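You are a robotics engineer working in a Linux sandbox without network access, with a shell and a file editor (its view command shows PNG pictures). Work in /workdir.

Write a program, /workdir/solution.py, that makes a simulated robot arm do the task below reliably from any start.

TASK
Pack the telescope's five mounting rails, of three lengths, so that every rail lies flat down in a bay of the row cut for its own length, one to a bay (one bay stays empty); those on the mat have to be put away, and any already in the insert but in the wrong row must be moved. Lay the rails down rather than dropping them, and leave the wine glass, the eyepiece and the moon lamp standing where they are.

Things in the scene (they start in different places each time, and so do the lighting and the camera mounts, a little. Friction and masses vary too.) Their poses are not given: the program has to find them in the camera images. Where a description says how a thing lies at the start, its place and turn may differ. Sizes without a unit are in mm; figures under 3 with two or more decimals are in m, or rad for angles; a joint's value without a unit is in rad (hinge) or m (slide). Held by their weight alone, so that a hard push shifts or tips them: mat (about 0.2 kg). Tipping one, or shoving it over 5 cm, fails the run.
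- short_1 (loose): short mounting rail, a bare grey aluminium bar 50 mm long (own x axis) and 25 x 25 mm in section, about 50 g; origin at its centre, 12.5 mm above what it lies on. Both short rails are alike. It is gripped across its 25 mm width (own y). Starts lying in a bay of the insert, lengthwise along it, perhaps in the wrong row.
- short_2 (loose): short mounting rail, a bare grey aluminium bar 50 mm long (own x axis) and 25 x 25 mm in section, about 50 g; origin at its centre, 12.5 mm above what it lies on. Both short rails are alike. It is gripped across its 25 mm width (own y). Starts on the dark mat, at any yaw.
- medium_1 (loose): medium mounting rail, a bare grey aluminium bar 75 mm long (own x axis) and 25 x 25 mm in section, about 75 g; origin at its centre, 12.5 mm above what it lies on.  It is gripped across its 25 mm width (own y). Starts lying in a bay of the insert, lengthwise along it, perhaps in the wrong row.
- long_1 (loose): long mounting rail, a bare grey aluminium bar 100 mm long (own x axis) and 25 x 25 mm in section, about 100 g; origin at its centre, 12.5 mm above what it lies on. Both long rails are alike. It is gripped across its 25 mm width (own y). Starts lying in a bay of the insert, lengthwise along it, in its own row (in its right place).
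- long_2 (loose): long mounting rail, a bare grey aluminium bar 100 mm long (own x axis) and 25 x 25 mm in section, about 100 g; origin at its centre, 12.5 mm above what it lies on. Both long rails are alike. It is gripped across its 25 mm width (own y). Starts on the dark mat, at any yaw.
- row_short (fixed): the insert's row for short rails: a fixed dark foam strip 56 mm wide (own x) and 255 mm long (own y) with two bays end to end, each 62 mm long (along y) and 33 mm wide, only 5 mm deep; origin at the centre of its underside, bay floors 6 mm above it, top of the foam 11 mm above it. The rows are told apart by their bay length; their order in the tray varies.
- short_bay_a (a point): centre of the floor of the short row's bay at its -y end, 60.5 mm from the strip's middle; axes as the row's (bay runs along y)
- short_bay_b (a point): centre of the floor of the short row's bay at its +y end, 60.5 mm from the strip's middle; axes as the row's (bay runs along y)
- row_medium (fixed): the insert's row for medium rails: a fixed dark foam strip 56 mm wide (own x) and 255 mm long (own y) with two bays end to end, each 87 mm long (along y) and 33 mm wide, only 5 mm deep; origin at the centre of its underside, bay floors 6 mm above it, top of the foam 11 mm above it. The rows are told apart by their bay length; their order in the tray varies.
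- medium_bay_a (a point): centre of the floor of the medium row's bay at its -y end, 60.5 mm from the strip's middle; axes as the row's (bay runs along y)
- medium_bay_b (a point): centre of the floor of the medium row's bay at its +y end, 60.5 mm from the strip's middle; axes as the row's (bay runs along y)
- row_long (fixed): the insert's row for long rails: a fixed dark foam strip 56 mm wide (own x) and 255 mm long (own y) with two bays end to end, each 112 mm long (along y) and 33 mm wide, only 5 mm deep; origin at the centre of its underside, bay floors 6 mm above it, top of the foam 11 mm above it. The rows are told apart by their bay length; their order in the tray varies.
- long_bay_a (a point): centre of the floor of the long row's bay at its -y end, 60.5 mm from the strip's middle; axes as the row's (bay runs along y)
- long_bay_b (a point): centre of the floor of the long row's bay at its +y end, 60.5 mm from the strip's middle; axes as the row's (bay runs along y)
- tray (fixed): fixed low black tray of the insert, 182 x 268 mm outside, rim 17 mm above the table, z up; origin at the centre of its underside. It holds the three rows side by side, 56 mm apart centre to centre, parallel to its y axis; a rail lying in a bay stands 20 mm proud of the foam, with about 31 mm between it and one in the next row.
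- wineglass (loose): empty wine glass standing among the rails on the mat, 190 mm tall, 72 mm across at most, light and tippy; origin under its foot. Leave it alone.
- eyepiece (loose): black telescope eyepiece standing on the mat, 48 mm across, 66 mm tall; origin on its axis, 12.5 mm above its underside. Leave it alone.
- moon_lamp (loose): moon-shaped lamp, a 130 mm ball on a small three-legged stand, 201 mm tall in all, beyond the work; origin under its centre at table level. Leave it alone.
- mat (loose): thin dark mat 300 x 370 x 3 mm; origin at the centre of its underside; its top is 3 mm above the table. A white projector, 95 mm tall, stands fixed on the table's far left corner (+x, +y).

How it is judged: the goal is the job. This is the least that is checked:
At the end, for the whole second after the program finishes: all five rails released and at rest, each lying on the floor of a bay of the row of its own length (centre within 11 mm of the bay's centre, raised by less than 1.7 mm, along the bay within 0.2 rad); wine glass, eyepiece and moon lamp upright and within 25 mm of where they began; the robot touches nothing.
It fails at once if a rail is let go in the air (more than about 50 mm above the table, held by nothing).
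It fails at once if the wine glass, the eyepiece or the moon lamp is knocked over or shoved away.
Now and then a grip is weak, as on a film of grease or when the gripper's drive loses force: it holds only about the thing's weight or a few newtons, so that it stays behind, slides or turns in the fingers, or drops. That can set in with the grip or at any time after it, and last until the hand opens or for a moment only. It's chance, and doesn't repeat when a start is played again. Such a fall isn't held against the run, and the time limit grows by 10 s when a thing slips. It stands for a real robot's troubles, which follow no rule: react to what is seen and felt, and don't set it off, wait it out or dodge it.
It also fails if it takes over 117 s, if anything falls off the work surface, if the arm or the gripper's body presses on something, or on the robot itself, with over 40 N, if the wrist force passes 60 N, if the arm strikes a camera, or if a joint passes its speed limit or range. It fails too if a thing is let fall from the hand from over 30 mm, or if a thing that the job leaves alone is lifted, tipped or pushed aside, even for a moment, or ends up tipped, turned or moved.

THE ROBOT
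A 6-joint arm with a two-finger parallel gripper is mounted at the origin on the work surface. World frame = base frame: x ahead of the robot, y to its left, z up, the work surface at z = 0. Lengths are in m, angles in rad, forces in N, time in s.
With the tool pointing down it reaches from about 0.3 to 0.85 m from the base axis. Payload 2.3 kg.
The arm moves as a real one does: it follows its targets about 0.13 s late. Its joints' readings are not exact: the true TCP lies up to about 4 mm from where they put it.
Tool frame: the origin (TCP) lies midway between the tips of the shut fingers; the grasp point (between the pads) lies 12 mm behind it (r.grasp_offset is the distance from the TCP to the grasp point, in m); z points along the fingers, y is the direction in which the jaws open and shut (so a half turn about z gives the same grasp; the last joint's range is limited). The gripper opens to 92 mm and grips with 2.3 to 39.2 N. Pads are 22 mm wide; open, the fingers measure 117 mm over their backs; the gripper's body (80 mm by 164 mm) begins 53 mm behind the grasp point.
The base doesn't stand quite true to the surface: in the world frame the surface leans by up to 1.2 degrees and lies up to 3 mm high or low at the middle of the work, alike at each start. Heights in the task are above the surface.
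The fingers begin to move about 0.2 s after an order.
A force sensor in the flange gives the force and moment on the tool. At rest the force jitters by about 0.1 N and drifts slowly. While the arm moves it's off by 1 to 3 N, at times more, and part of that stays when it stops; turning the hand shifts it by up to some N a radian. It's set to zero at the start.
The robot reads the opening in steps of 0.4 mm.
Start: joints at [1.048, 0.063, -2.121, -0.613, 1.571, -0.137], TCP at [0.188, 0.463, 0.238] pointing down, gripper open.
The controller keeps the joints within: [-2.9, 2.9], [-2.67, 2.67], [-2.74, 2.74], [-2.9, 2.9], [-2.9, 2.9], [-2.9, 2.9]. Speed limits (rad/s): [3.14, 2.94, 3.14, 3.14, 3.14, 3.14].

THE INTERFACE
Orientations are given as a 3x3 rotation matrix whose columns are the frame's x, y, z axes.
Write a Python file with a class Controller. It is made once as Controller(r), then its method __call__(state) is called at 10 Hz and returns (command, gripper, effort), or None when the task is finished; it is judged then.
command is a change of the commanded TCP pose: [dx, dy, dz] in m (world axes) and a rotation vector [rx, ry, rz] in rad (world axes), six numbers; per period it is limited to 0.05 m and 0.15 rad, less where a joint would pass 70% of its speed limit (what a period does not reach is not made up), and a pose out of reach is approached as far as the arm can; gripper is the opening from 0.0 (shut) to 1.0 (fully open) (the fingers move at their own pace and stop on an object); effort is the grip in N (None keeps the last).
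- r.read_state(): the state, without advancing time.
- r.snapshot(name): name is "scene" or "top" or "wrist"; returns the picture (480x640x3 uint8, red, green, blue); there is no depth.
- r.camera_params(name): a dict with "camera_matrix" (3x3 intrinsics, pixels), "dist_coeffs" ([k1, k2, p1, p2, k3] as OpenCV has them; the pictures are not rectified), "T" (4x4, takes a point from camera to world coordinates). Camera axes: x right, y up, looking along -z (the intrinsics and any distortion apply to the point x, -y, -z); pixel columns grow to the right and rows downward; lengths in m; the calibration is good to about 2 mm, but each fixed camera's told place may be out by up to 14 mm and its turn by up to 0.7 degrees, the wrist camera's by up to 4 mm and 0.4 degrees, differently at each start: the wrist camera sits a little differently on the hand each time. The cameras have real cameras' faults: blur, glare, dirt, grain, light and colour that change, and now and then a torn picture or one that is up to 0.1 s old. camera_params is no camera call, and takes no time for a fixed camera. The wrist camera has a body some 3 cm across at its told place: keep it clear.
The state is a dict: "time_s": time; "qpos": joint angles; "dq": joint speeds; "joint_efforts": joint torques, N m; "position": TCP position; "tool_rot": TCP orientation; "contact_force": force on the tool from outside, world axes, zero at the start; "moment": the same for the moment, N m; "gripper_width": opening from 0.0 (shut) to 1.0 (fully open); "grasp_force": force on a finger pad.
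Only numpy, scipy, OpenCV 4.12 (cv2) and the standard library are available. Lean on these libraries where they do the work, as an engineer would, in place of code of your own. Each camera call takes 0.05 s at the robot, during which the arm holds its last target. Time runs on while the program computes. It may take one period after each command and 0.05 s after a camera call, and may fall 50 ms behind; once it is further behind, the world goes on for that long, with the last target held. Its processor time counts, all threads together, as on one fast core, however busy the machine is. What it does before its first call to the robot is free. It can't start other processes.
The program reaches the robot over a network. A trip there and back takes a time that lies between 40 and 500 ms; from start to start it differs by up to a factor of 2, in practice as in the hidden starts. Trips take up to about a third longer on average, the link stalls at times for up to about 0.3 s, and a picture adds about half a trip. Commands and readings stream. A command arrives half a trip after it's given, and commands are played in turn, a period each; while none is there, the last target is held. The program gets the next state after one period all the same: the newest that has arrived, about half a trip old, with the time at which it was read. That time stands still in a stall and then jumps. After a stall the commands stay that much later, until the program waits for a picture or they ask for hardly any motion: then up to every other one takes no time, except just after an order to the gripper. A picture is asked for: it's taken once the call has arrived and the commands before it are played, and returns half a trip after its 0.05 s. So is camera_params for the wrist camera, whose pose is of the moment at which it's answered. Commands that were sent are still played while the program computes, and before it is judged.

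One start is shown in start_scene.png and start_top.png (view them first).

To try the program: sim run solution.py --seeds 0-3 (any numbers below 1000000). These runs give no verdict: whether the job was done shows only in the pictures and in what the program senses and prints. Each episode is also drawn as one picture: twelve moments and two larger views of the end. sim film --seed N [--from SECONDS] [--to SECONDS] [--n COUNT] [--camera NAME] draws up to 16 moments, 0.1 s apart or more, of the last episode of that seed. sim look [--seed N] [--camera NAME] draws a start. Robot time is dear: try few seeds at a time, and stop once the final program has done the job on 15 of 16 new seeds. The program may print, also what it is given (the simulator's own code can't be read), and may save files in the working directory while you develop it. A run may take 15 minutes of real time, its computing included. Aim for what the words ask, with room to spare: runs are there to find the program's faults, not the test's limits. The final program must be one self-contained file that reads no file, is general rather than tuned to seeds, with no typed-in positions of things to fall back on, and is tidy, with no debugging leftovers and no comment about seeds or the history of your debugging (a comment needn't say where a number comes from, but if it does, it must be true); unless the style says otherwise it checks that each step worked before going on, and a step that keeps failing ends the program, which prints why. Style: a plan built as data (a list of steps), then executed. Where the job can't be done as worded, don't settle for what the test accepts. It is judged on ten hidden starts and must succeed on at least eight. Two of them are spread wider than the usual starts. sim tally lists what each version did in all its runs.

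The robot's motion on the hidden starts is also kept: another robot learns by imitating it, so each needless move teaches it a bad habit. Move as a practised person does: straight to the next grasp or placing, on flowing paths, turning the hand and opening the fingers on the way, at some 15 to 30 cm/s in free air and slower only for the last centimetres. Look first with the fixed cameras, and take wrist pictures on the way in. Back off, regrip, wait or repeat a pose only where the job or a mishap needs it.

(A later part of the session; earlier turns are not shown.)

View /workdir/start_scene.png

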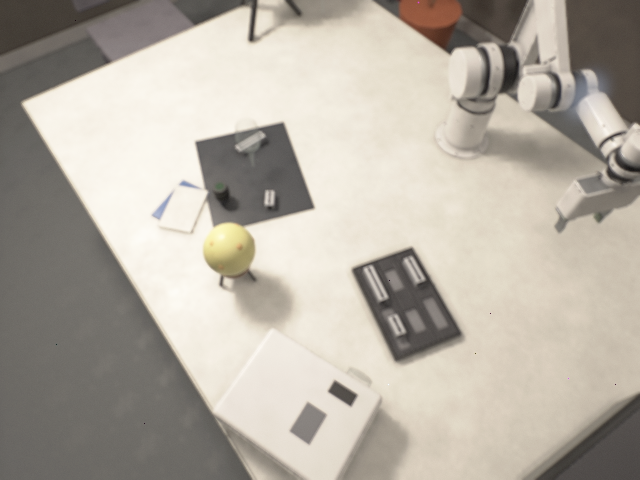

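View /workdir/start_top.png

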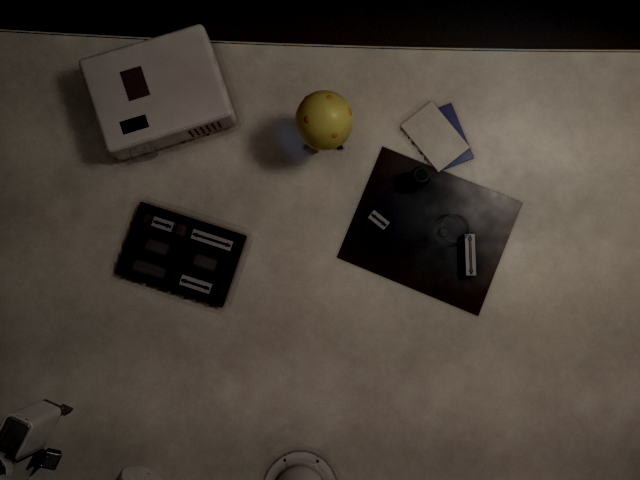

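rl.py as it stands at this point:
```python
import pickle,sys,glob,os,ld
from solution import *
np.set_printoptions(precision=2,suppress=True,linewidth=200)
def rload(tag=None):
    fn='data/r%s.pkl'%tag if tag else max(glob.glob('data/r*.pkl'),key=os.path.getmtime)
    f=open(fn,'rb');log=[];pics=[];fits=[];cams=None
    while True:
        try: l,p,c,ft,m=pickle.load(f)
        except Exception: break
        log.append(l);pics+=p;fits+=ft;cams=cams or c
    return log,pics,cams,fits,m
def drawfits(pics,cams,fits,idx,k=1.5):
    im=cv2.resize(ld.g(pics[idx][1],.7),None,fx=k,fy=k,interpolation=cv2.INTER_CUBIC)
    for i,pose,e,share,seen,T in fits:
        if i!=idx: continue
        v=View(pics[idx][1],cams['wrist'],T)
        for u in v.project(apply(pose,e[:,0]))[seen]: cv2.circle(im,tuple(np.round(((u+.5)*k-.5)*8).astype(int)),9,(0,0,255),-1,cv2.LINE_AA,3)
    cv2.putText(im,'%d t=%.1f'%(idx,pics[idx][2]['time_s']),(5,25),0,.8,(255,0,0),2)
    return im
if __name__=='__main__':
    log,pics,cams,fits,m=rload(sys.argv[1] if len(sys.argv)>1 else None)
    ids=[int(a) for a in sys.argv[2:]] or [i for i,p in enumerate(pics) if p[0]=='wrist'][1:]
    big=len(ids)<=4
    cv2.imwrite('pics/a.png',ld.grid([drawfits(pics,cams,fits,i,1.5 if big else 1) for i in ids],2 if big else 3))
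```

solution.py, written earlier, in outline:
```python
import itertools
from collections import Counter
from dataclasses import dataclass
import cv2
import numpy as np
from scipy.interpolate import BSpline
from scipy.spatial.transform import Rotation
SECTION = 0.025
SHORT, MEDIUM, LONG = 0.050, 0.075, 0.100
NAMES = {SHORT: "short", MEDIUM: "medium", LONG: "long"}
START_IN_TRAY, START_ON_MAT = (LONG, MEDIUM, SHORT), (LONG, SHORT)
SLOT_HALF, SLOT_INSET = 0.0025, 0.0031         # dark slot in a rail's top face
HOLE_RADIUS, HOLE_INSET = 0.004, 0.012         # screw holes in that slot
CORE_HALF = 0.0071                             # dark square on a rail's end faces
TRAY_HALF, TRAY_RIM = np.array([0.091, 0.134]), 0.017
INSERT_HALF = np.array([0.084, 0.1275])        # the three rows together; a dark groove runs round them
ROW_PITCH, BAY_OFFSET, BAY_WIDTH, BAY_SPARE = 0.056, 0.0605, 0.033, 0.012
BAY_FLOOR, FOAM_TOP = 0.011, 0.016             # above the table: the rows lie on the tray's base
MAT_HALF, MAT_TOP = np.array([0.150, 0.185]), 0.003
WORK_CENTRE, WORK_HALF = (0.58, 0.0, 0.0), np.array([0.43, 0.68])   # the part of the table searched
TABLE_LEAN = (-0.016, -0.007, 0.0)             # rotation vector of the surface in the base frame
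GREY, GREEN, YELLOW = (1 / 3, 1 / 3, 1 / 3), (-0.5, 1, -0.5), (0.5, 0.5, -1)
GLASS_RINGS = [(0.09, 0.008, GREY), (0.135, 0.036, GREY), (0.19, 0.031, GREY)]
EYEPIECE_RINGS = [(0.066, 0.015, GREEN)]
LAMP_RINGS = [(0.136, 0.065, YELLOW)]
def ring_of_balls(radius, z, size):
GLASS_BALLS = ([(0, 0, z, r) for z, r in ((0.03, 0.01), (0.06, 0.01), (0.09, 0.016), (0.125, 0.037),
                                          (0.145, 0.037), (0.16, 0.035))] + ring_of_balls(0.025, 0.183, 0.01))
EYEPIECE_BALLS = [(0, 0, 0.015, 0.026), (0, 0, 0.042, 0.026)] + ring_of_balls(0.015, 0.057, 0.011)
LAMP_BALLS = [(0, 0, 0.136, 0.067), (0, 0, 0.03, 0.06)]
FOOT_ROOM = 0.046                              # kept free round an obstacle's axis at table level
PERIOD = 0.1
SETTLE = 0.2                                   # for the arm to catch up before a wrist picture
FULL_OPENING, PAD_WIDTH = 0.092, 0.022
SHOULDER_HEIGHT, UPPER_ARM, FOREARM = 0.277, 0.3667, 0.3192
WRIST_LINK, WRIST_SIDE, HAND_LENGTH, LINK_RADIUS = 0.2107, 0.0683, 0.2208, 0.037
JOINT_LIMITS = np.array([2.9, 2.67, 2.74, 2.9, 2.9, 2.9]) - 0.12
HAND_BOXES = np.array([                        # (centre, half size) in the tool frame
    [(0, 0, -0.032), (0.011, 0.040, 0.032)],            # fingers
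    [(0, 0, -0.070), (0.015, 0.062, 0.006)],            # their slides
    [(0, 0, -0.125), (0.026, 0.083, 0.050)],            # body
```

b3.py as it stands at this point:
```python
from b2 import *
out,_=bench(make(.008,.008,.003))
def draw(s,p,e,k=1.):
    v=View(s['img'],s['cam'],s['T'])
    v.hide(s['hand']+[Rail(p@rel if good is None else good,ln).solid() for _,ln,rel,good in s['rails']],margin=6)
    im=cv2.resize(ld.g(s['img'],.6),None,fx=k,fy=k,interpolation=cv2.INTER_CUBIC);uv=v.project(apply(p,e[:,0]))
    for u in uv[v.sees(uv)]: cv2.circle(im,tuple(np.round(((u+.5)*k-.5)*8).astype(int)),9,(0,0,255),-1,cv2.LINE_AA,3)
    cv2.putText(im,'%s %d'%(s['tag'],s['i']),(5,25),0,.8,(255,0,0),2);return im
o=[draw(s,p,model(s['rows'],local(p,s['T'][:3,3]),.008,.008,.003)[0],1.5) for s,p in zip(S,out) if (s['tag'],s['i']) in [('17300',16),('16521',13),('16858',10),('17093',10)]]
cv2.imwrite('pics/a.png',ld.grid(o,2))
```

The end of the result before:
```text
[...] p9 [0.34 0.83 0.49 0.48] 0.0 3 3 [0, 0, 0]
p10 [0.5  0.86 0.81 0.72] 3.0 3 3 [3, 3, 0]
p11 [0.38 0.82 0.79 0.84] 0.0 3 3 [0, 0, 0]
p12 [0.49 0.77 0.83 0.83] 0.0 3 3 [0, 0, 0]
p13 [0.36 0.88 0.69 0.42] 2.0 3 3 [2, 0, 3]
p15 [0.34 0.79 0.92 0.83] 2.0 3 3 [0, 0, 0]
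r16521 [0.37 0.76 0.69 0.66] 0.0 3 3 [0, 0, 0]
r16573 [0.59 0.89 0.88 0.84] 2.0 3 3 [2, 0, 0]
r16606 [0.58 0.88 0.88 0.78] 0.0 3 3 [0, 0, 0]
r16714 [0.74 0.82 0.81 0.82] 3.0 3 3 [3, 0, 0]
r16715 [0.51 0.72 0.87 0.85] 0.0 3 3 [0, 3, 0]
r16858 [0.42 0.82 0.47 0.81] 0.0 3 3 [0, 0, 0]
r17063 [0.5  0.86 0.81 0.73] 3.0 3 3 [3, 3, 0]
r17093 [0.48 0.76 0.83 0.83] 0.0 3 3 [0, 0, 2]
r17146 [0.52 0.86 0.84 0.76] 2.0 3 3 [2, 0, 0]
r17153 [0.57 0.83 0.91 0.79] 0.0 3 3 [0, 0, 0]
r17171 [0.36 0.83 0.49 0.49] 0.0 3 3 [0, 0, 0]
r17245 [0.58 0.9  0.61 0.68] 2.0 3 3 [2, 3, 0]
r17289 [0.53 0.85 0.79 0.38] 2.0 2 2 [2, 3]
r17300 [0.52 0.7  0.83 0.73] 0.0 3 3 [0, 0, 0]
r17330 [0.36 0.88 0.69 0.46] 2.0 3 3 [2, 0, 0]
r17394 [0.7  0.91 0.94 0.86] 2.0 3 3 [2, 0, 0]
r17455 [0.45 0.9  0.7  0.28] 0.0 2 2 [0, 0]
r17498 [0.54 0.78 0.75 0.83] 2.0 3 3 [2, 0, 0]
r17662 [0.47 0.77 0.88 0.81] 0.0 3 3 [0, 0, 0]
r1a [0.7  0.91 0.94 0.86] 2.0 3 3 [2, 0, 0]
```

```bash
cd /workdir && cat > s1.py <<'E'
from rl import *
import solution
rec=[];fr=solution.find_round;fe=solution.fit_edges;sh=[]
def f(*a,**k):
    r=fr(*a,**k);rec.append(r[1]);return r
def g(*a,**k):
    r=fe(*a,**k);sh.append(r[1]);return r
solution.find_round=f;solution.fit_edges=g
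ims=[]
for fn in sorted(glob.glob('data/s[0-9]*.p')):
    d=pickle.load(open(fn,'rb'));rec.clear();sh.clear()
    class R:
        def camera_params(s,n): return d[n+'_p']
        def read_state(s): return d['st']
        def snapshot(s,n): return d[n]
    C=Controller(R());im=ld.g(d['top'],.6).copy()
    try: C.survey(None)
    except Mishap as m: print(fn,'FAIL',m)
    else:
        L=C.layout;v=C.first_view
        for r in L.rails: cv2.polylines(im,[np.round(v.project(apply(r.pose,corners((0,0,.0125),(r.length/2,.0125,0))[[0,2,6,4]]))).astype(np.int32)],True,{SHORT:(0,0,255),MEDIUM:(0,200,0),LONG:(255,0,0)}[r.length])
        for row,ln in enumerate(L.rows):
            for e in(-1,1):
                for u in v.project(apply(L.tray.pose,corners((*bay_centre((row,e)),.016),(*bay_half(ln),0)))): cv2.circle(im,tuple(np.round(u).astype(int)),1,(0,255,255),-1)
        for o,(z,r) in zip(L.obstacles,((.135,.04),(.136,.068),(.066,.028))):
            a=np.linspace(0,6.28,12)[:,None];[cv2.circle(im,tuple(np.round(u).astype(int)),1,(255,0,255),-1) for u in v.project(o.pose[:3,3]+np.c_[r*np.cos(a),r*np.sin(a),z+0*a])]
        print(fn[6:11],np.round(sh,2),np.round(rec,2),''.join(NAMES[r.length][0] for r in L.rails if not L.packed(r)),np.round(local(L.mat.pose,L.obstacles[0].pose[:3,3])[:2]*1e3))
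    im=im[70:400,60:540].copy();cv2.putText(im,fn[6:11],(3,15),0,.5,(0,0,255),1);ims.append(im)
cv2.imwrite('pics/a.png',ld.grid(ims[:16],4));cv2.imwrite('pics/b.png',ld.grid(ims[16:32],4))
E
python3 s1.py
```

View /workdir/pics/a.png

View /workdir/pics/b.png

```text
16249 [0.93 0.98 1.   1.   1.   1.   1.   1.   0.88] [0.44 0.91 0.95 0.52] msls [-2. -8.]
16432 [0.92 0.97 1.   1.   1.   1.   1.   1.   0.98] [0.55 0.86 0.84 0.7 ] sls [ 4. -6.]
16580 [0.92 1.   1.   1.   1.   1.   1.   1.   0.82] [0.54 0.85 0.71 0.54] sls [-4. -4.]
16646 [0.88 1.   1.   1.   0.94 1.   1.   1.   0.8 ] [0.56 0.73 0.91 0.87] msls [ -4. -10.]
16695 [0.9  0.97 1.   1.   1.   1.   1.   1.   0.93] [0.58 0.91 0.72 0.8 ] sls [-6. -8.]
16719 [0.91 0.92 1.   1.   1.   0.93 1.   1.   0.88] [0.73 0.88 0.96 0.85] sls [-2. -8.]
16752 [0.84 0.95 1.   1.   1.   1.   1.   1.   0.72] [0.45 0.9  0.86 0.3 ] msls [ 0. -8.]
16790 [0.92 0.99 1.   1.   1.   1.   1.   1.   0.87] [0.55 0.92 0.88 0.81] msls [  0. -10.]
16792 [0.9  0.98 0.99 0.99 1.   1.   0.94 1.   0.92] [0.46 0.72 0.78 0.51] sls [ 0. -6.]
16828 [0.88 0.98 1.   1.   1.   1.   1.   1.   0.93] [0.44 0.81 0.84 0.71] msls [-6. -4.]
16842 [0.9  0.93 0.98 1.   1.   1.   0.96 0.86 0.93] [0.34 0.87 0.67 0.49] sls [-12.  -6.]
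16869 [0.89 0.97 1.   0.93 1.   0.97 1.   1.   0.98] [0.64 0.66 0.92 0.82] msls [-2. -6.]
16895 [0.89 0.96 1.   1.   1.   0.92 1.   1.   0.9 ] [0.39 0.74 0.65 0.44] sls [-12. -10.]
16930 [0.9  0.93 1.   1.   0.9  1.   1.   1.   0.75] [0.59 0.84 0.78 0.35] msls [-2. -4.]
16950 [0.88 0.96 1.   1.   1.   1.   1.   1.   0.87] [0.31 0.83 0.85 0.65] msls [-2. -8.]
16964 [0.9  1.   1.   1.   1.   1.   1.   1.   0.92] [0.49 0.88 0.75 0.53] sls [-8. -4.]
16984 [0.89 1.   1.   0.96 0.91 0.96 1.   1.   0.9 ] [0.62 0.85 0.88 0.82] sls [-2. -8.]
16985 [0.83 0.98 1.   1.   1.   1.   1.   0.99 0.94] [0.42 0.89 0.9  0.81] msls [  0. -14.]
17016 [0.84 0.97 1.   1.   1.   1.   1.   1.   0.69] [0.52 0.64 0.84 0.26] sls [  2. -18.]
17034 [0.88 0.92 1.   1.   1.   1.   1.   1.   0.93] [0.55 0.62 0.89 0.77] msls [ -2. -14.]
17068 [0.92 1.   1.   1.   1.   1.   1.   1.   0.92] [0.56 0.86 0.86 0.71] sls [-12.  -4.]
17070 [0.83 1.   1.   1.   1.   1.   1.   1.   0.83] [0.49 0.87 0.9  0.78] msls [-8. -8.]
17076 [0.86 1.   1.   1.   1.   1.   1.   0.88 0.93] [0.55 0.67 0.78 0.8 ] msls [  0. -10.]
17203 [0.84 0.94 1.   1.   1.   0.94 1.   1.   0.88] [0.65 0.9  0.85 0.7 ] sls [ -0. -16.]
17295 [0.94 0.99 1.   1.   1.   1.   1.   0.99 0.93] [0.38 0.87 0.85 0.8 ] sls [ -6. -10.]
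17416 [0.85 0.94 1.   1.   1.   1.   1.   1.   0.86] [0.71 0.84 0.81 0.31] msls [  0. -10.]
17417 [0.88 0.98 1.   1.   1.   1.   1.   1.   0.89] [0.51 0.89 0.7  0.76] sls [-0. -8.]
17426 [0.86 1.   1.   1.   0.99 1.   1.   0.85 0.93] [0.47 0.83 0.82 0.65] sls [-0. -8.]
17434 [0.89 0.96 0.99 1.   1.   0.97 0.94 1.   0.97] [0.49 0.87 0.7  0.75] msls [ 0. -8.]
17476 [0.9  0.93 0.99 1.   1.   1.   0.98 1.   0.93] [0.56 0.85 0.92 0.79] sls [ 4. -6.]
17482 [0.89 0.96 1.   1.   1.   0.88 1.   1.   0.78] [0.48 0.93 0.9  0.29] sls [-4. -8.]
17716 [0.9  1.   1.   1.   0.87 1.   1.   1.   0.77] [0.42 0.78 0.87 0.39] msls [  4. -16.]
```

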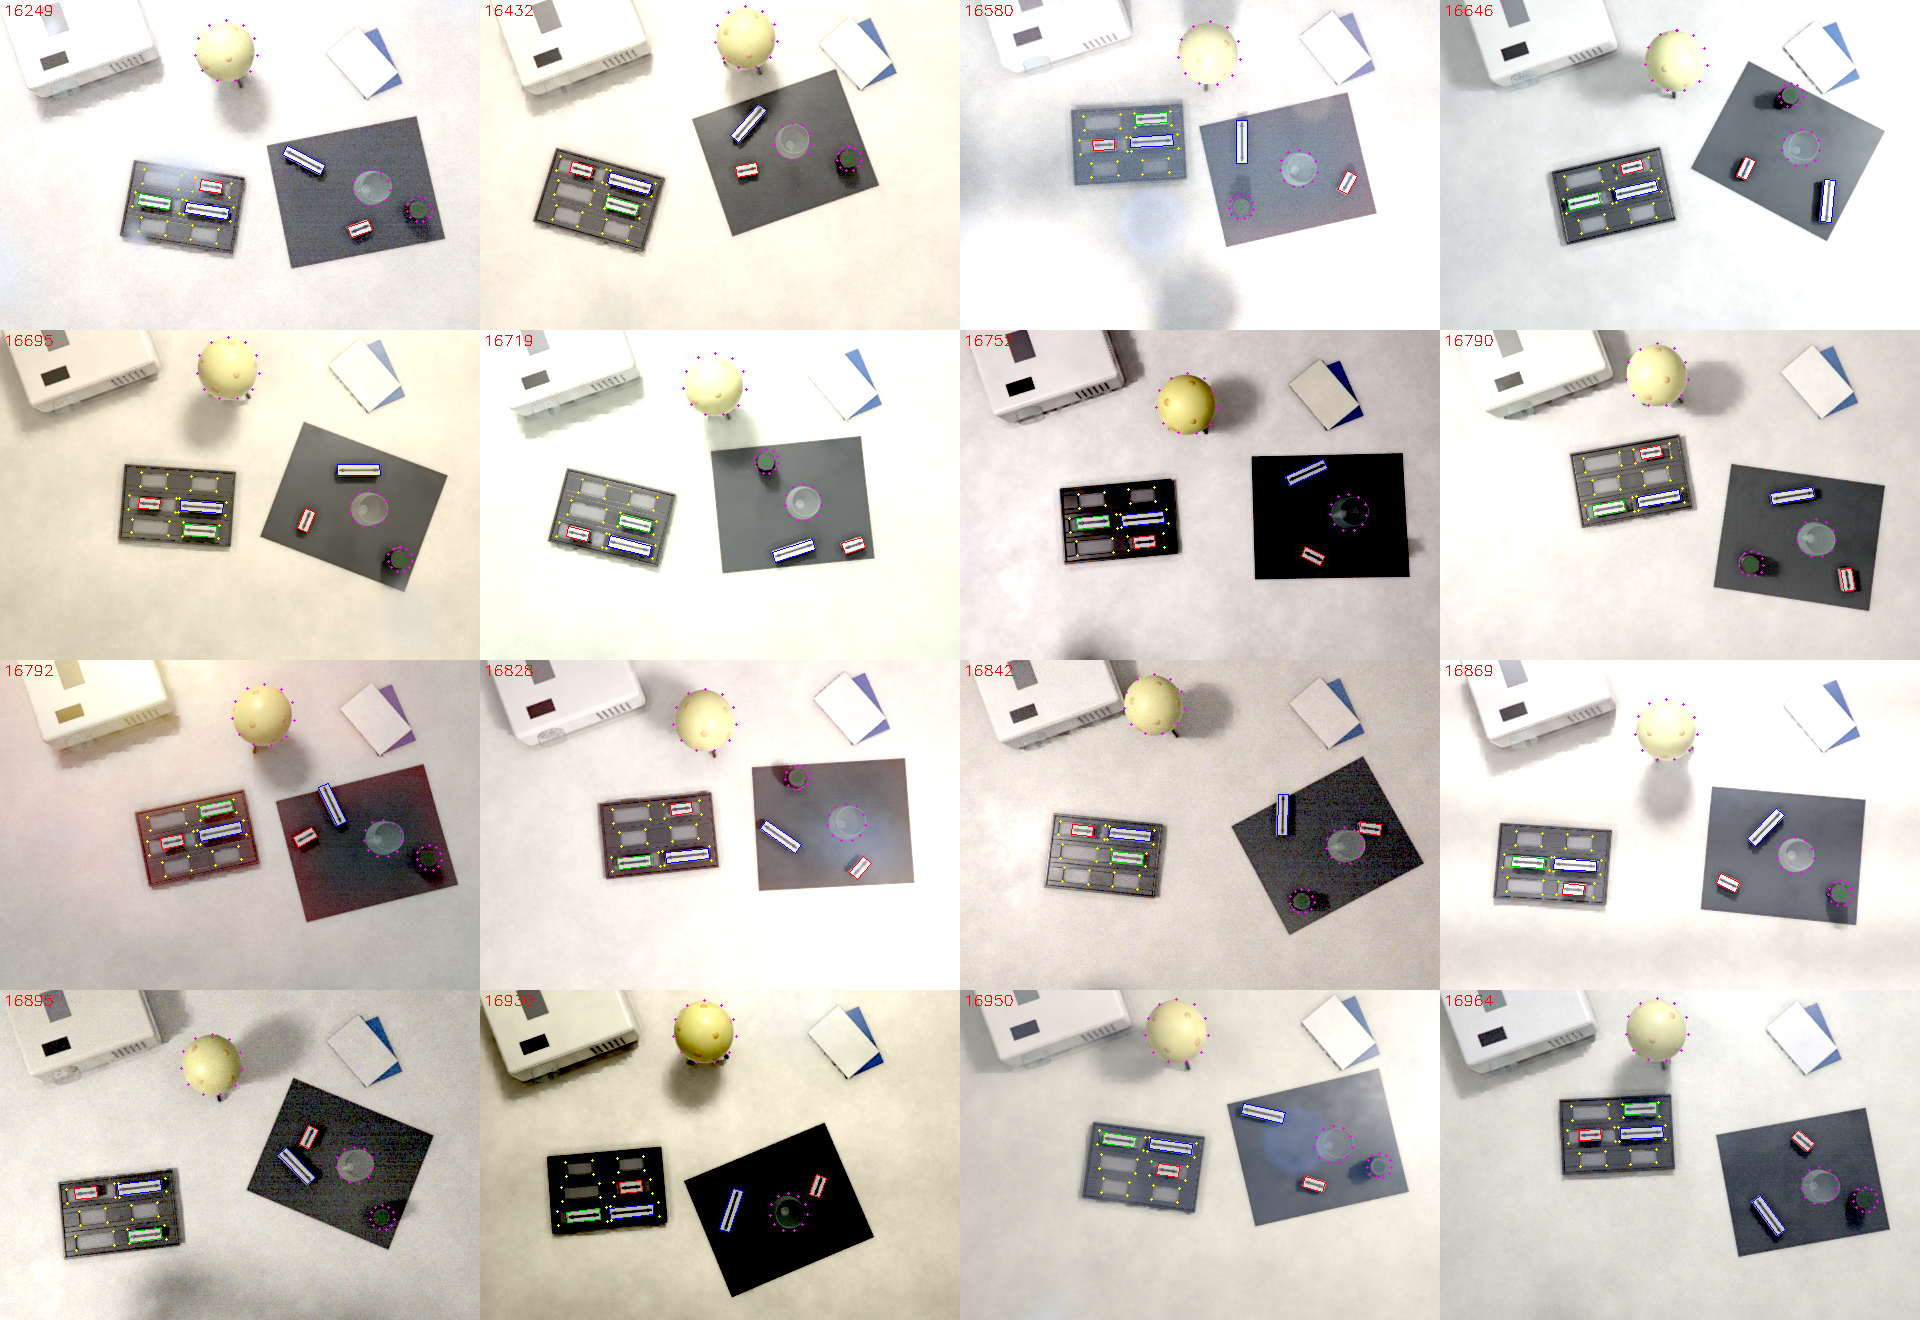

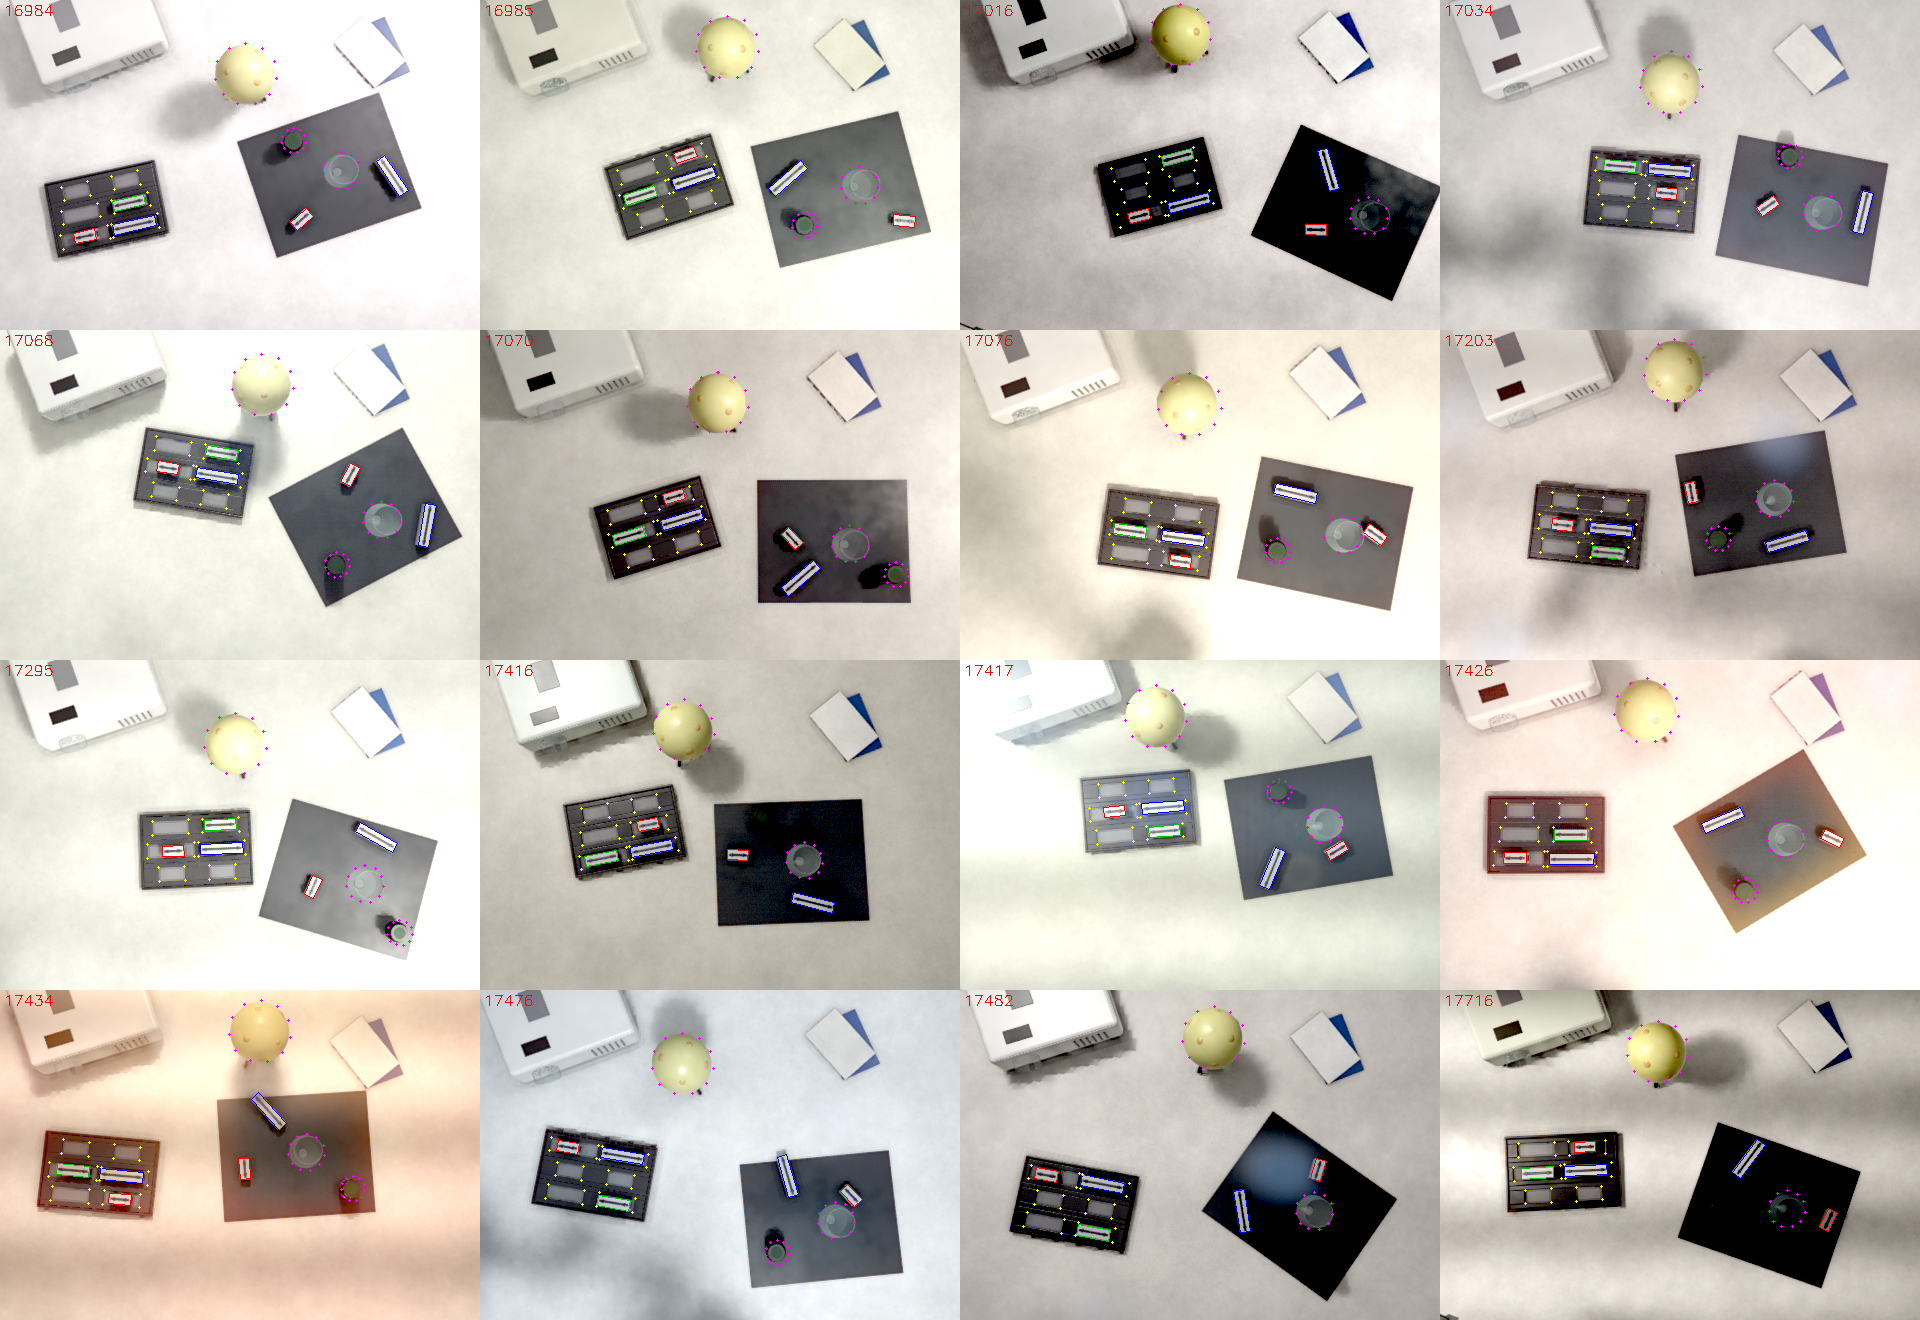

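```bash
cd /workdir && cat > s2.py <<'E'
from rl import *
import copy
def plan(L,truth):
    cur=waypoint(tool_frame(st));way=[];g=[];T=0;info=''
    for s in make_plan(L):
        if s.action!='approach': continue
        r=s.rail;G=choose_grasp(L,r,cur);B=L.balls();doubt=.006 if L.anchored else .02
        for pose,load in ((r.pose@G.reach,None),(L.rest_in(G.bay)@turned(G.turn)@G.hold,(np.linalg.inv(G.hold),r.length))):
            end=waypoint(pose);hov=choose_hover(end,B,doubt if load is None else 0,load)
            route=plan_route(np.array([cur,*way]),hov,B,load,.035+(doubt if load is None else 0));T+=len(pace(route))
            down=spline(np.array([hov,above(end,KNEE+.015),above(end,KNEE/2),end]),30)
            g.append([clearance(np.vstack([route,down]),b,load)[0].min() for b in truth]+[-clearance(route,B,load)[1].max()])
            way=[above(end,KNEE/2),above(end,KNEE+.008),choose_hover(end,B,0.)];cur=end;L.anchored=True
        info+=' %s(%.0f,%.2f)'%(NAMES[r.length][0],np.degrees(np.arcsin(G.reach[0,2]/np.cos(G.skew))),G.skew) if not L.in_tray(r) else ''
        r.pose=L.rest_in(G.bay)
    return np.round(np.min(g,axis=0)*1e3),T,info
F=[pickle.load(open(fn,'rb')) for fn in sorted(glob.glob('data/s[0-9]*.p'))]
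names=[fn[6:11] for fn in sorted(glob.glob('data/s[0-9]*.p'))]
for k in list(range(14))+[15]:
    d=ld.load(k);d['top']=d['top'][0];d['scene']=d['scene'][0];F.append(d);names.append('p%d'%k)
for n,d in zip(names,F):
    st=d['st'];L=Layout(View(d['top'],d['top_p']),View(d['scene'],d['scene_p']))
    truth=[np.array(t.balls)+(*t.pose[:3,3],0) for t in L.obstacles]
    K=copy.deepcopy(L);K.obstacles=K.obstacles[:2]
    dist=min(np.linalg.norm(r.pose[:2,3]-L.obstacles[2].pose[:2,3]) for r in L.rails) if len(truth)>2 else 0
    print(n,*plan(L,truth),'| unseen eyepiece gap',plan(K,truth)[0][2] if len(truth)>2 else '-',round(dist*1e3))
E
python3 s2.py
```

```text
16249 [ 16. 109.  82.  -0.] 159  s(30,0.00) l(0,0.00) | unseen eyepiece gap 82.0 133
16432 [ 26.  28. 173.  -0.] 129  s(-20,0.00) l(20,-0.48) | unseen eyepiece gap 173.0 232
16580 [26. 22. 60. -0.] 142  s(-30,0.00) l(-10,0.00) | unseen eyepiece gap 60.0 152
16646 [ 19. 107. 144.  -0.] 173  s(20,0.00) l(0,0.00) | unseen eyepiece gap 144.0 196
16695 [ 26.  58. 123.  -0.] 128  s(10,0.00) l(40,-0.48) | unseen eyepiece gap 123.0 225
16719 [ 22. 148. 114.  -0.] 146  s(0,0.00) l(30,0.00) | unseen eyepiece gap 114.0 216
16752 [30. 45. -0.] 171  s(-40,0.25) l(30,-0.25) | unseen eyepiece gap - 0
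16790 [30. 34. 42. -0.] 187  s(0,0.00) l(40,-0.25) | unseen eyepiece gap 21.0 187
16792 [ 34.  51. 166.  -0.] 115  s(0,0.00) l(-10,0.00) | unseen eyepiece gap 166.0 244
16828 [30. 39. 38. -0.] 172  s(10,0.48) l(0,0.00) | unseen eyepiece gap 38.0 138
16842 [ 25. 109. 123.  -0.] 161  s(20,0.00) l(0,0.00) | unseen eyepiece gap 38.0 208
16869 [ 22.  33. 125.  -0.] 173  s(0,0.00) l(-40,0.00) | unseen eyepiece gap 125.0 221
16895 [ 19.  37. 147.  -0.] 137  s(-30,0.00) l(-10,0.00) | unseen eyepiece gap 147.0 225
16930 [20. 85. -0.] 167  s(-30,0.00) l(10,-0.25) | unseen eyepiece gap - 0
16950 [33. 60. 34. -0.] 163  s(40,-0.68) l(0,0.00) | unseen eyepiece gap 21.0 146
16964 [ 32.  85. 139.  -0.] 135  s(-30,0.00) l(-30,0.48) | unseen eyepiece gap 139.0 191
16984 [ 25. 149.  84.  -0.] 158  s(0,0.00) l(0,0.00) | unseen eyepiece gap 84.0 185
16985 [ 24. 103.  23.  -0.] 168  s(10,0.00) l(0,0.00) | unseen eyepiece gap 23.0 113
17016 [ 24. 173.  -0.] 132  s(20,0.00) l(0,0.00) | unseen eyepiece gap - 0
17034 [30. 33. 69. -0.] 179  s(30,0.00) l(-40,0.00) | unseen eyepiece gap 17.0 123
17068 [ 26.  30. 126.  -0.] 150  s(-20,0.00) l(-40,0.00) | unseen eyepiece gap 126.0 215
17070 [ 24.  89. 125.  -0.] 153  s(-20,0.00) l(0,-0.25) | unseen eyepiece gap 125.0 214
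17076 [28. 38. 42. -0.] 173  s(20,0.00) l(10,0.00) | unseen eyepiece gap 42.0 142
17203 [31. 89. 38. -0.] 131  s(0,0.00) l(-40,-0.25) | unseen eyepiece gap 34.0 126
17295 [ 24.  62. 110.  -0.] 129  s(20,-0.68) l(30,0.48) | unseen eyepiece gap 110.0 216
17416 [26. 44. -0.] 172  s(0,0.00) l(30,0.00) | unseen eyepiece gap - 0
17417 [ 28.   6. 108.  -0.] 164  s(-40,-0.48) l(20,0.00) | unseen eyepiece gap 108.0 185
17426 [30. 35. 66. -0.] 157  s(10,0.00) l(0,0.00) | unseen eyepiece gap 32.0 169
17434 [ 22.  17. 140.  -0.] 159  s(20,0.00) l(0,0.25) | unseen eyepiece gap 140.0 255
17476 [30. 46. 92. -0.] 156  s(40,0.48) l(0,0.00) | unseen eyepiece gap 92.0 182
17482 [26. 94. -0.] 141  s(-20,0.00) l(0,0.00) | unseen eyepiece gap - 0
17716 [26. 67. -0.] 182  s(-40,0.00) l(-20,0.00) | unseen eyepiece gap - 0
p0 [35. 50. 38. -0.] 145  s(20,0.00) l(0,0.00) | unseen eyepiece gap 34.0 121
p1 [ 30.  50. 148.  -0.] 164  s(0,0.00) l(0,0.00) | unseen eyepiece gap 148.0 253
p2 [31. 87. -0.] 138  s(-30,0.68) l(0,0.00) | unseen eyepiece gap - 0
p3 [ 35.  81. 122.  -0.] 145  s(10,0.00) l(0,0.00) | unseen eyepiece gap 122.0 175
p4 [31. 34. 33. -0.] 139  s(0,0.00) l(-40,-0.48) | unseen eyepiece gap 19.0 190
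p5 [ 31. 169.  54.  -0.] 178  s(0,0.00) l(0,0.00) | unseen eyepiece gap 54.0 158
p6 [ 27. 102.  44.  -0.] 137  s(0,0.00) l(-10,0.00) | unseen eyepiece gap 17.0 111
p7 [16. 78. 17. -0.] 144  s(0,0.00) l(-30,0.00) | unseen eyepiece gap 10.0 80
p8 [43. 21. -0.] 120  s(0,0.00) l(20,0.00) | unseen eyepiece gap - 0
p9 [ 33. 111.  90.  -0.] 183  s(40,0.00) l(0,0.00) | unseen eyepiece gap 90.0 165
p10 [ 31.  33. 137.  -0.] 184  s(40,-0.48) l(0,0.00) | unseen eyepiece gap 137.0 219
p11 [ 28. 111. 173.  -0.] 128  s(-40,0.48) l(0,0.00) | unseen eyepiece gap 173.0 235
p12 [ 26. 212.  45.  -0.] 158  s(10,0.00) l(20,0.00) | unseen eyepiece gap 45.0 126
p13 [ 34.  66. 154.  -0.] 185  s(0,0.00) l(0,0.00) | unseen eyepiece gap 154.0 239
p15 [ 22. 178.  59.  -0.] 182  s(-30,0.00) l(-40,0.68) | unseen eyepiece gap 59.0 168
```

```bash
cd /workdir && cat > s3.py <<'E'
from rl import *
d=pickle.load(open(glob.glob('data/s%s_*.p'%sys.argv[1])[0],'rb'));st=d['st'];L=Layout(View(d['top'],d['top_p']),View(d['scene'],d['scene_p']))
print('tray',L.tray.pose[:3,3],heading(L.tray.pose),[t.pose[:2,3] for t in L.obstacles],L.rows)
cur=waypoint(tool_frame(st));way=[]
for s in make_plan(L):
    if s.action!='approach': continue
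    r=s.rail;G=choose_grasp(L,r,cur);B=L.balls();doubt=.006 if L.anchored else .02
    print(r,G.bay,G.skew,r.pose[:2,3],heading(r.pose))
    for pose,load in ((r.pose@G.reach,None),(L.rest_in(G.bay)@turned(G.turn)@G.hold,(np.linalg.inv(G.hold),r.length))):
        end=waypoint(pose);hov=choose_hover(end,B,doubt if load is None else 0,load)
        route=plan_route(np.array([cur,*way]),hov,B,load,.035+(doubt if load is None else 0))
        down=spline(np.array([hov,above(end,KNEE+.015),above(end,KNEE/2),end]),30)
        print('  end',end,'hov',hov[:3],'\n   route',np.round(clearance(route[::8],B,load)[0]*1e3),'down',np.round(clearance(down[::4],B,load)[0]*1e3))
        way=[above(end,KNEE/2),above(end,KNEE+.008),choose_hover(end,B,0.)];cur=end;L.anchored=True
    r.pose=L.rest_in(G.bay)
E
python3 s3.py 17417; python3 s3.py 16249
```

```text
tray [ 0.6   0.14 -0.  ] 0.07795656703299639 [array([ 0.55, -0.29]), array([0.8 , 0.08]), array([ 0.64, -0.2 ])] (0.075, 0.1, 0.05)
short rail (2, 1) 0.0 [0.59 0.19] 1.6543327686509093
  end [ 0.59  0.19  0.02  1.65  0.02 -0.01] hov [0.59 0.19 0.1 ] 
   route [588. 545. 506. 469. 436. 405. 377. 352. 329. 303. 274. 242. 206. 168. 126.] down [87. 83. 82. 82. 82. 82. 82. 82.]
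  end [ 0.65  0.2   0.02  1.65  0.02 -0.01] hov [0.65 0.2  0.1 ] 
   route [82. 82. 82. 82. 82. 82. 83. 85. 85. 83. 80. 77. 73. 70. 65.] down [60. 55. 53. 53. 53. 53. 53. 53.]
short rail (2, -1) -0.48 [ 0.5  -0.34] -1.052738475614505
  end [ 0.5  -0.35  0.02  1.61 -0.68 -0.01] hov [ 0.5  -0.39  0.1 ] 
   route [ 53.  53.  53.  53.  53.  53.  55.  51.  48.  83. 146. 112.  75.  68.  41.] down [57. 49. 48. 49. 42. 36. 31. 29.]
  end [ 0.66  0.08  0.03 -1.5  -0.71  0.01] hov [0.65 0.13 0.11] 
   route [ 28.  31.  35.  41.  48.  44.  43.  43.  42.  42.  37.  36.  66. 121. 110.] down [45. 27. 15.  9.  7.  7.  8. 11.]
long rail (1, 1) 0.0 [ 0.45 -0.19] -0.40968175356085473
  end [ 0.45 -0.19  0.02 -0.41 -0.36 -0.01] hov [ 0.44 -0.18  0.1 ] 
   route [ 12.   8.   6.   6.   8.  13.  24.  35.  45.  63.  94. 130. 158. 142. 110.] down [94. 77. 64. 55. 50. 47. 46. 46.]
  end [ 0.59  0.2   0.02 -1.5  -0.37  0.01] hov [0.59 0.22 0.1 ] 
   route [ 46.  46.  47.  50.  54.  62.  73.  77.  89. 115. 139. 159. 157. 133. 118.] down [126. 117. 112. 109. 107. 107. 108. 109.]
tray [ 0.51  0.12 -0.  ] -0.16471547303739908 [array([ 0.55, -0.3 ]), array([0.85, 0.01]), array([ 0.5 , -0.42])] (0.05, 0.1, 0.075)
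medium rail (2, 1) 0.0 [0.52 0.18] 1.3961040294437228
  end [ 0.52  0.18  0.02  1.4   0.01 -0.01] hov [0.52 0.18 0.1 ] 
   route [627. 602. 579. 560. 531. 503. 478. 455. 434. 411. 384. 355. 323. 288. 251.] down [216. 214. 213. 213. 213. 213. 213. 213.]
  end [ 0.58  0.17  0.02  1.41  0.01 -0.01] hov [0.58 0.17 0.1 ] 
   route [213. 213. 213. 213. 213. 213. 213. 214. 212. 207. 202. 196. 190. 183. 174.] down [164. 161. 160. 160. 160. 160. 160. 161.]
short rail (0, -1) 0.0 [0.56 0.05] 1.3991105048505912
  end [ 0.56  0.05  0.02  1.4   0.01 -0.01] hov [0.56 0.05 0.1 ] 
   route [161. 160. 160. 160. 160. 160. 161. 162. 161. 158. 156. 153. 151. 150. 148.] down [146. 143. 142. 142. 142. 142. 142. 142.]
  end [ 0.45  0.07  0.02  1.41  0.01 -0.01] hov [0.45 0.07 0.1 ] 
   route [142. 142. 142. 142. 142. 142. 143. 147. 155. 167. 180. 193. 205. 220. 238.] down [258. 256. 255. 255. 255. 255. 255. 255.]
short rail (0, 1) 0.0 [ 0.46 -0.3 ] -1.2218121674375206
  end [ 0.46 -0.29  0.02  1.92  0.54 -0.  ] hov [ 0.45 -0.26  0.1 ] 
   route [255. 255. 255. 255. 255. 255. 255. 256. 255. 231. 202. 173. 145. 112.  71.] down [38. 30. 23. 19. 18. 16. 16. 18.]
  end [ 0.47  0.19  0.02  1.4   0.54 -0.01] hov [0.47 0.22 0.1 ] 
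   route [ 18.  16.  16.  17.  18.  22.  28.  41.  67. 119. 186. 244. 249. 261. 278.] down [296. 290. 285. 283. 282. 282. 282. 282.]
long rail (1, 1) 0.0 [ 0.62 -0.17] 1.069608408498725
  end [ 0.62 -0.17  0.02  1.07  0.01 -0.01] hov [ 0.62 -0.17  0.1 ] 
   route [283. 282. 281. 282. 283. 285. 289. 285. 267. 237. 205. 175. 148. 131. 120.] down [58. 56. 56. 56. 56. 56. 56. 56.]
  end [ 0.52  0.18  0.02  1.41  0.01 -0.01] hov [0.52 0.18 0.1 ] 
   route [ 56.  56.  56.  56.  56.  56.  56.  62.  79. 106. 131. 128. 133. 151. 179.] down [216. 214. 213. 213. 213. 213. 213. 213.]
```

```bash
cd /workdir && cat > t16.py <<'E'
from rl import *
for tag in sys.argv[1:]:
    log,pics,cams,fits,m=rload(tag);names=[l[3] for l in log]
    n=len(pics)-1;fl=[f for f in fits if f[0]==n];tray=[f for f in fl if np.abs(f[2][:,0,1]).max()>.12][-1][1];eye=fl[0][5][:3,3]
    fin={}
    for f in fl:
        if np.abs(f[2][:,0,1]).max()<.02:
            a,b=local(tray,eye),local(tray,f[1][:3,3]+(0,0,.0125));q=a+(b-a)*(a[2]-.036)/(a[2]-b[2]);fin[nearest_bay(q)]=(q[:2]-bay_centre(nearest_bay(q)))*1e3
    for j in range(1,len(log)):
        if names[j-1]=='lay_down' and names[j]=='release':
            tgt=log[j][1];k=j
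            while names[k-1]=='lay_down':k-=1
            hov=log[k-1][1];rest=log[k+1][0]['position']-hov[:3]
            P=np.array([l[0]['position'] for l in log[k:j+12]]);e=(P-tgt[:3])@tray[:3,:3]*1e3;F=np.array([l[0]['contact_force'][2] for l in log[k:j+12]])
            at=lambda h:e[np.argmax(e[:,2]<h),:2]
            op=np.argmax([l[0]['gripper_width']*.092>.027 for l in log[k:j+12]])
            print(tag,nearest_bay(local(tray,tgt[:3])),'yaw %.1f lean %.1f rest'%(tgt[3],tgt[4]),np.round(rest[:2]*1e3,1),'h9',at(9),'h5',at(5),'h2',at(2),'pressed',e[op-1,:2],'F %.0f'%(F.max()-F[0]),'final',fin.get(nearest_bay(local(tray,tgt[:3]))))
E
python3 t16.py 16573 16714 17662 17498 17153 17394
```

```text
16573 (2, -1) yaw 1.6 lean 0.0 rest [0.1 0.5] h9 [-0.49  0.19] h5 [-0.09  0.24] h2 [0.35 0.32] pressed [1.37 0.48] F 20 final [3.34 1.43]
16573 (1, 1) yaw 1.6 lean 0.0 rest [0.1 0.5] h9 [-0.05  0.01] h5 [0.35 0.26] h2 [0.42 0.31] pressed [1.52 0.7 ] F 10 final [3.2  2.34]
16573 (2, 1) yaw 1.6 lean -0.5 rest [0.4 0. ] h9 [0.5  0.18] h5 [0.55 0.22] h2 [0.33 0.44] pressed [1.23 0.54] F 9 final [ 3.29 -0.05]
16573 (0, 1) yaw 1.6 lean 0.0 rest [0.3 0. ] h9 [0.3  0.36] h5 [0.49 0.53] h2 [0.28 0.47] pressed [0.43 0.56] F 2 final [2.14 1.33]
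16714 (0, 1) yaw 1.3 lean 0.0 rest [0.5 0.3] h9 [-0.02  0.27] h5 [0.2  0.59] h2 [0.17 0.62] pressed [1.   1.48] F 11 final [0.86 0.92]
16714 (2, -1) yaw 1.3 lean 0.0 rest [0.1 0.5] h9 [0.39 0.4 ] h5 [0.33 0.41] h2 [0.17 0.44] pressed [1.68 1.27] F 12 final [2.72 1.55]
16714 (2, 1) yaw 1.3 lean 0.5 rest [-0.  -0.1] h9 [-0.15  0.25] h5 [0.38 0.7 ] h2 [0.13 0.41] pressed [0.19 0.5 ] F 6 final [0.01 2.76]
16714 (1, 1) yaw 1.3 lean 0.4 rest [ 0.6 -0. ] h9 [0.15 0.46] h5 [0.34 0.6 ] h2 [0.13 0.41] pressed [0.87 0.95] F 12 final [0.44 0.71]
17662 (1, -1) yaw 1.6 lean 0.0 rest [0.5 0.4] h9 [0.28 0.53] h5 [0.34 0.57] h2 [0.25 0.62] pressed [1.21 0.91] F 12 final [0.6 2. ]
17662 (2, 1) yaw 1.6 lean 0.0 rest [-0.   0.6] h9 [0.44 0.34] h5 [0.58 0.46] h2 [0.41 0.43] pressed [1.08 0.77] F 13 final [3.56 1.58]
17662 (1, 1) yaw 1.6 lean -0.7 rest [-0.1 -0. ] h9 [0.51 0.21] h5 [0.49 0.28] h2 [0.31 0.43] pressed [1.01 0.68] F 1 final [ 2.65 -0.74]
17662 (0, 1) yaw 1.6 lean 0.0 rest [ 0.2 -0.1] h9 [0.22 0.39] h5 [0.31 0.51] h2 [0.19 0.5 ] pressed [0.46 0.68] F 3 final [1.15 1.13]
17498 (2, 1) yaw 1.3 lean 0.0 rest [0.1 0.5] h9 [0.14 0.25] h5 [0.35 0.45] h2 [0.18 0.44] pressed [0.14 0.47] F 2 final [2.27 0.44]
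17498 (2, -1) yaw 1.3 lean 0.5 rest [0.2 0.1] h9 [0.18 0.65] h5 [0.36 0.67] h2 [0.28 0.55] pressed [0.89 0.65] F 11 final [1.09 1.  ]
17498 (0, 1) yaw 1.3 lean 0.7 rest [0.2 0. ] h9 [0.22 0.98] h5 [0.14 0.67] h2 [0.29 0.68] pressed [0.82 0.96] F 12 final [0.15 1.32]
17153 (0, 1) yaw 1.3 lean 0.0 rest [0.4 0.3] h9 [0.25 0.55] h5 [0.2 0.6] h2 [0.08 0.59] pressed [0.01 0.62] F 2 final [0.67 1.15]
17153 (0, -1) yaw 1.3 lean 0.2 rest [0.6 0.2] h9 [-0.62  0.26] h5 [-0.45  0.12] h2 [0.16 0.5 ] pressed [1.67 1.3 ] F 11 final [0.99 1.34]
17153 (1, 1) yaw -1.8 lean -0.0 rest [0.4 0.1] h9 [-0.01  0.35] h5 [0.05 0.47] h2 [0.25 0.65] pressed [1.02 1.28] F 10 final [-0.45  2.01]
17394 (0, 1) yaw 1.5 lean 0.0 rest [0.5 0.3] h9 [-0.15  0.68] h5 [-0.11  0.67] h2 [0.29 0.52] pressed [1.32 1.05] F 12 final [1.78 1.69]
17394 (2, -1) yaw 1.5 lean 0.0 rest [0.1 0.5] h9 [0.09 0.21] h5 [0.51 0.39] h2 [0.21 0.35] pressed [1.34 0.65] F 13 final [ 2.78 -1.37]
17394 (2, 1) yaw 1.5 lean -0.7 rest [0.1 0.4] h9 [0.75 0.06] h5 [0.53 0.17] h2 [0.41 0.41] pressed [1.23 0.69] F 8 final [3.79 0.67]
17394 (1, 1) yaw -1.6 lean -0.0 rest [0.3 0.2] h9 [-0.67 -0.05] h5 [0.13 0.42] h2 [0.32 0.58] pressed [1.53 1.19] F 14 final [0.85 1.83]
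```

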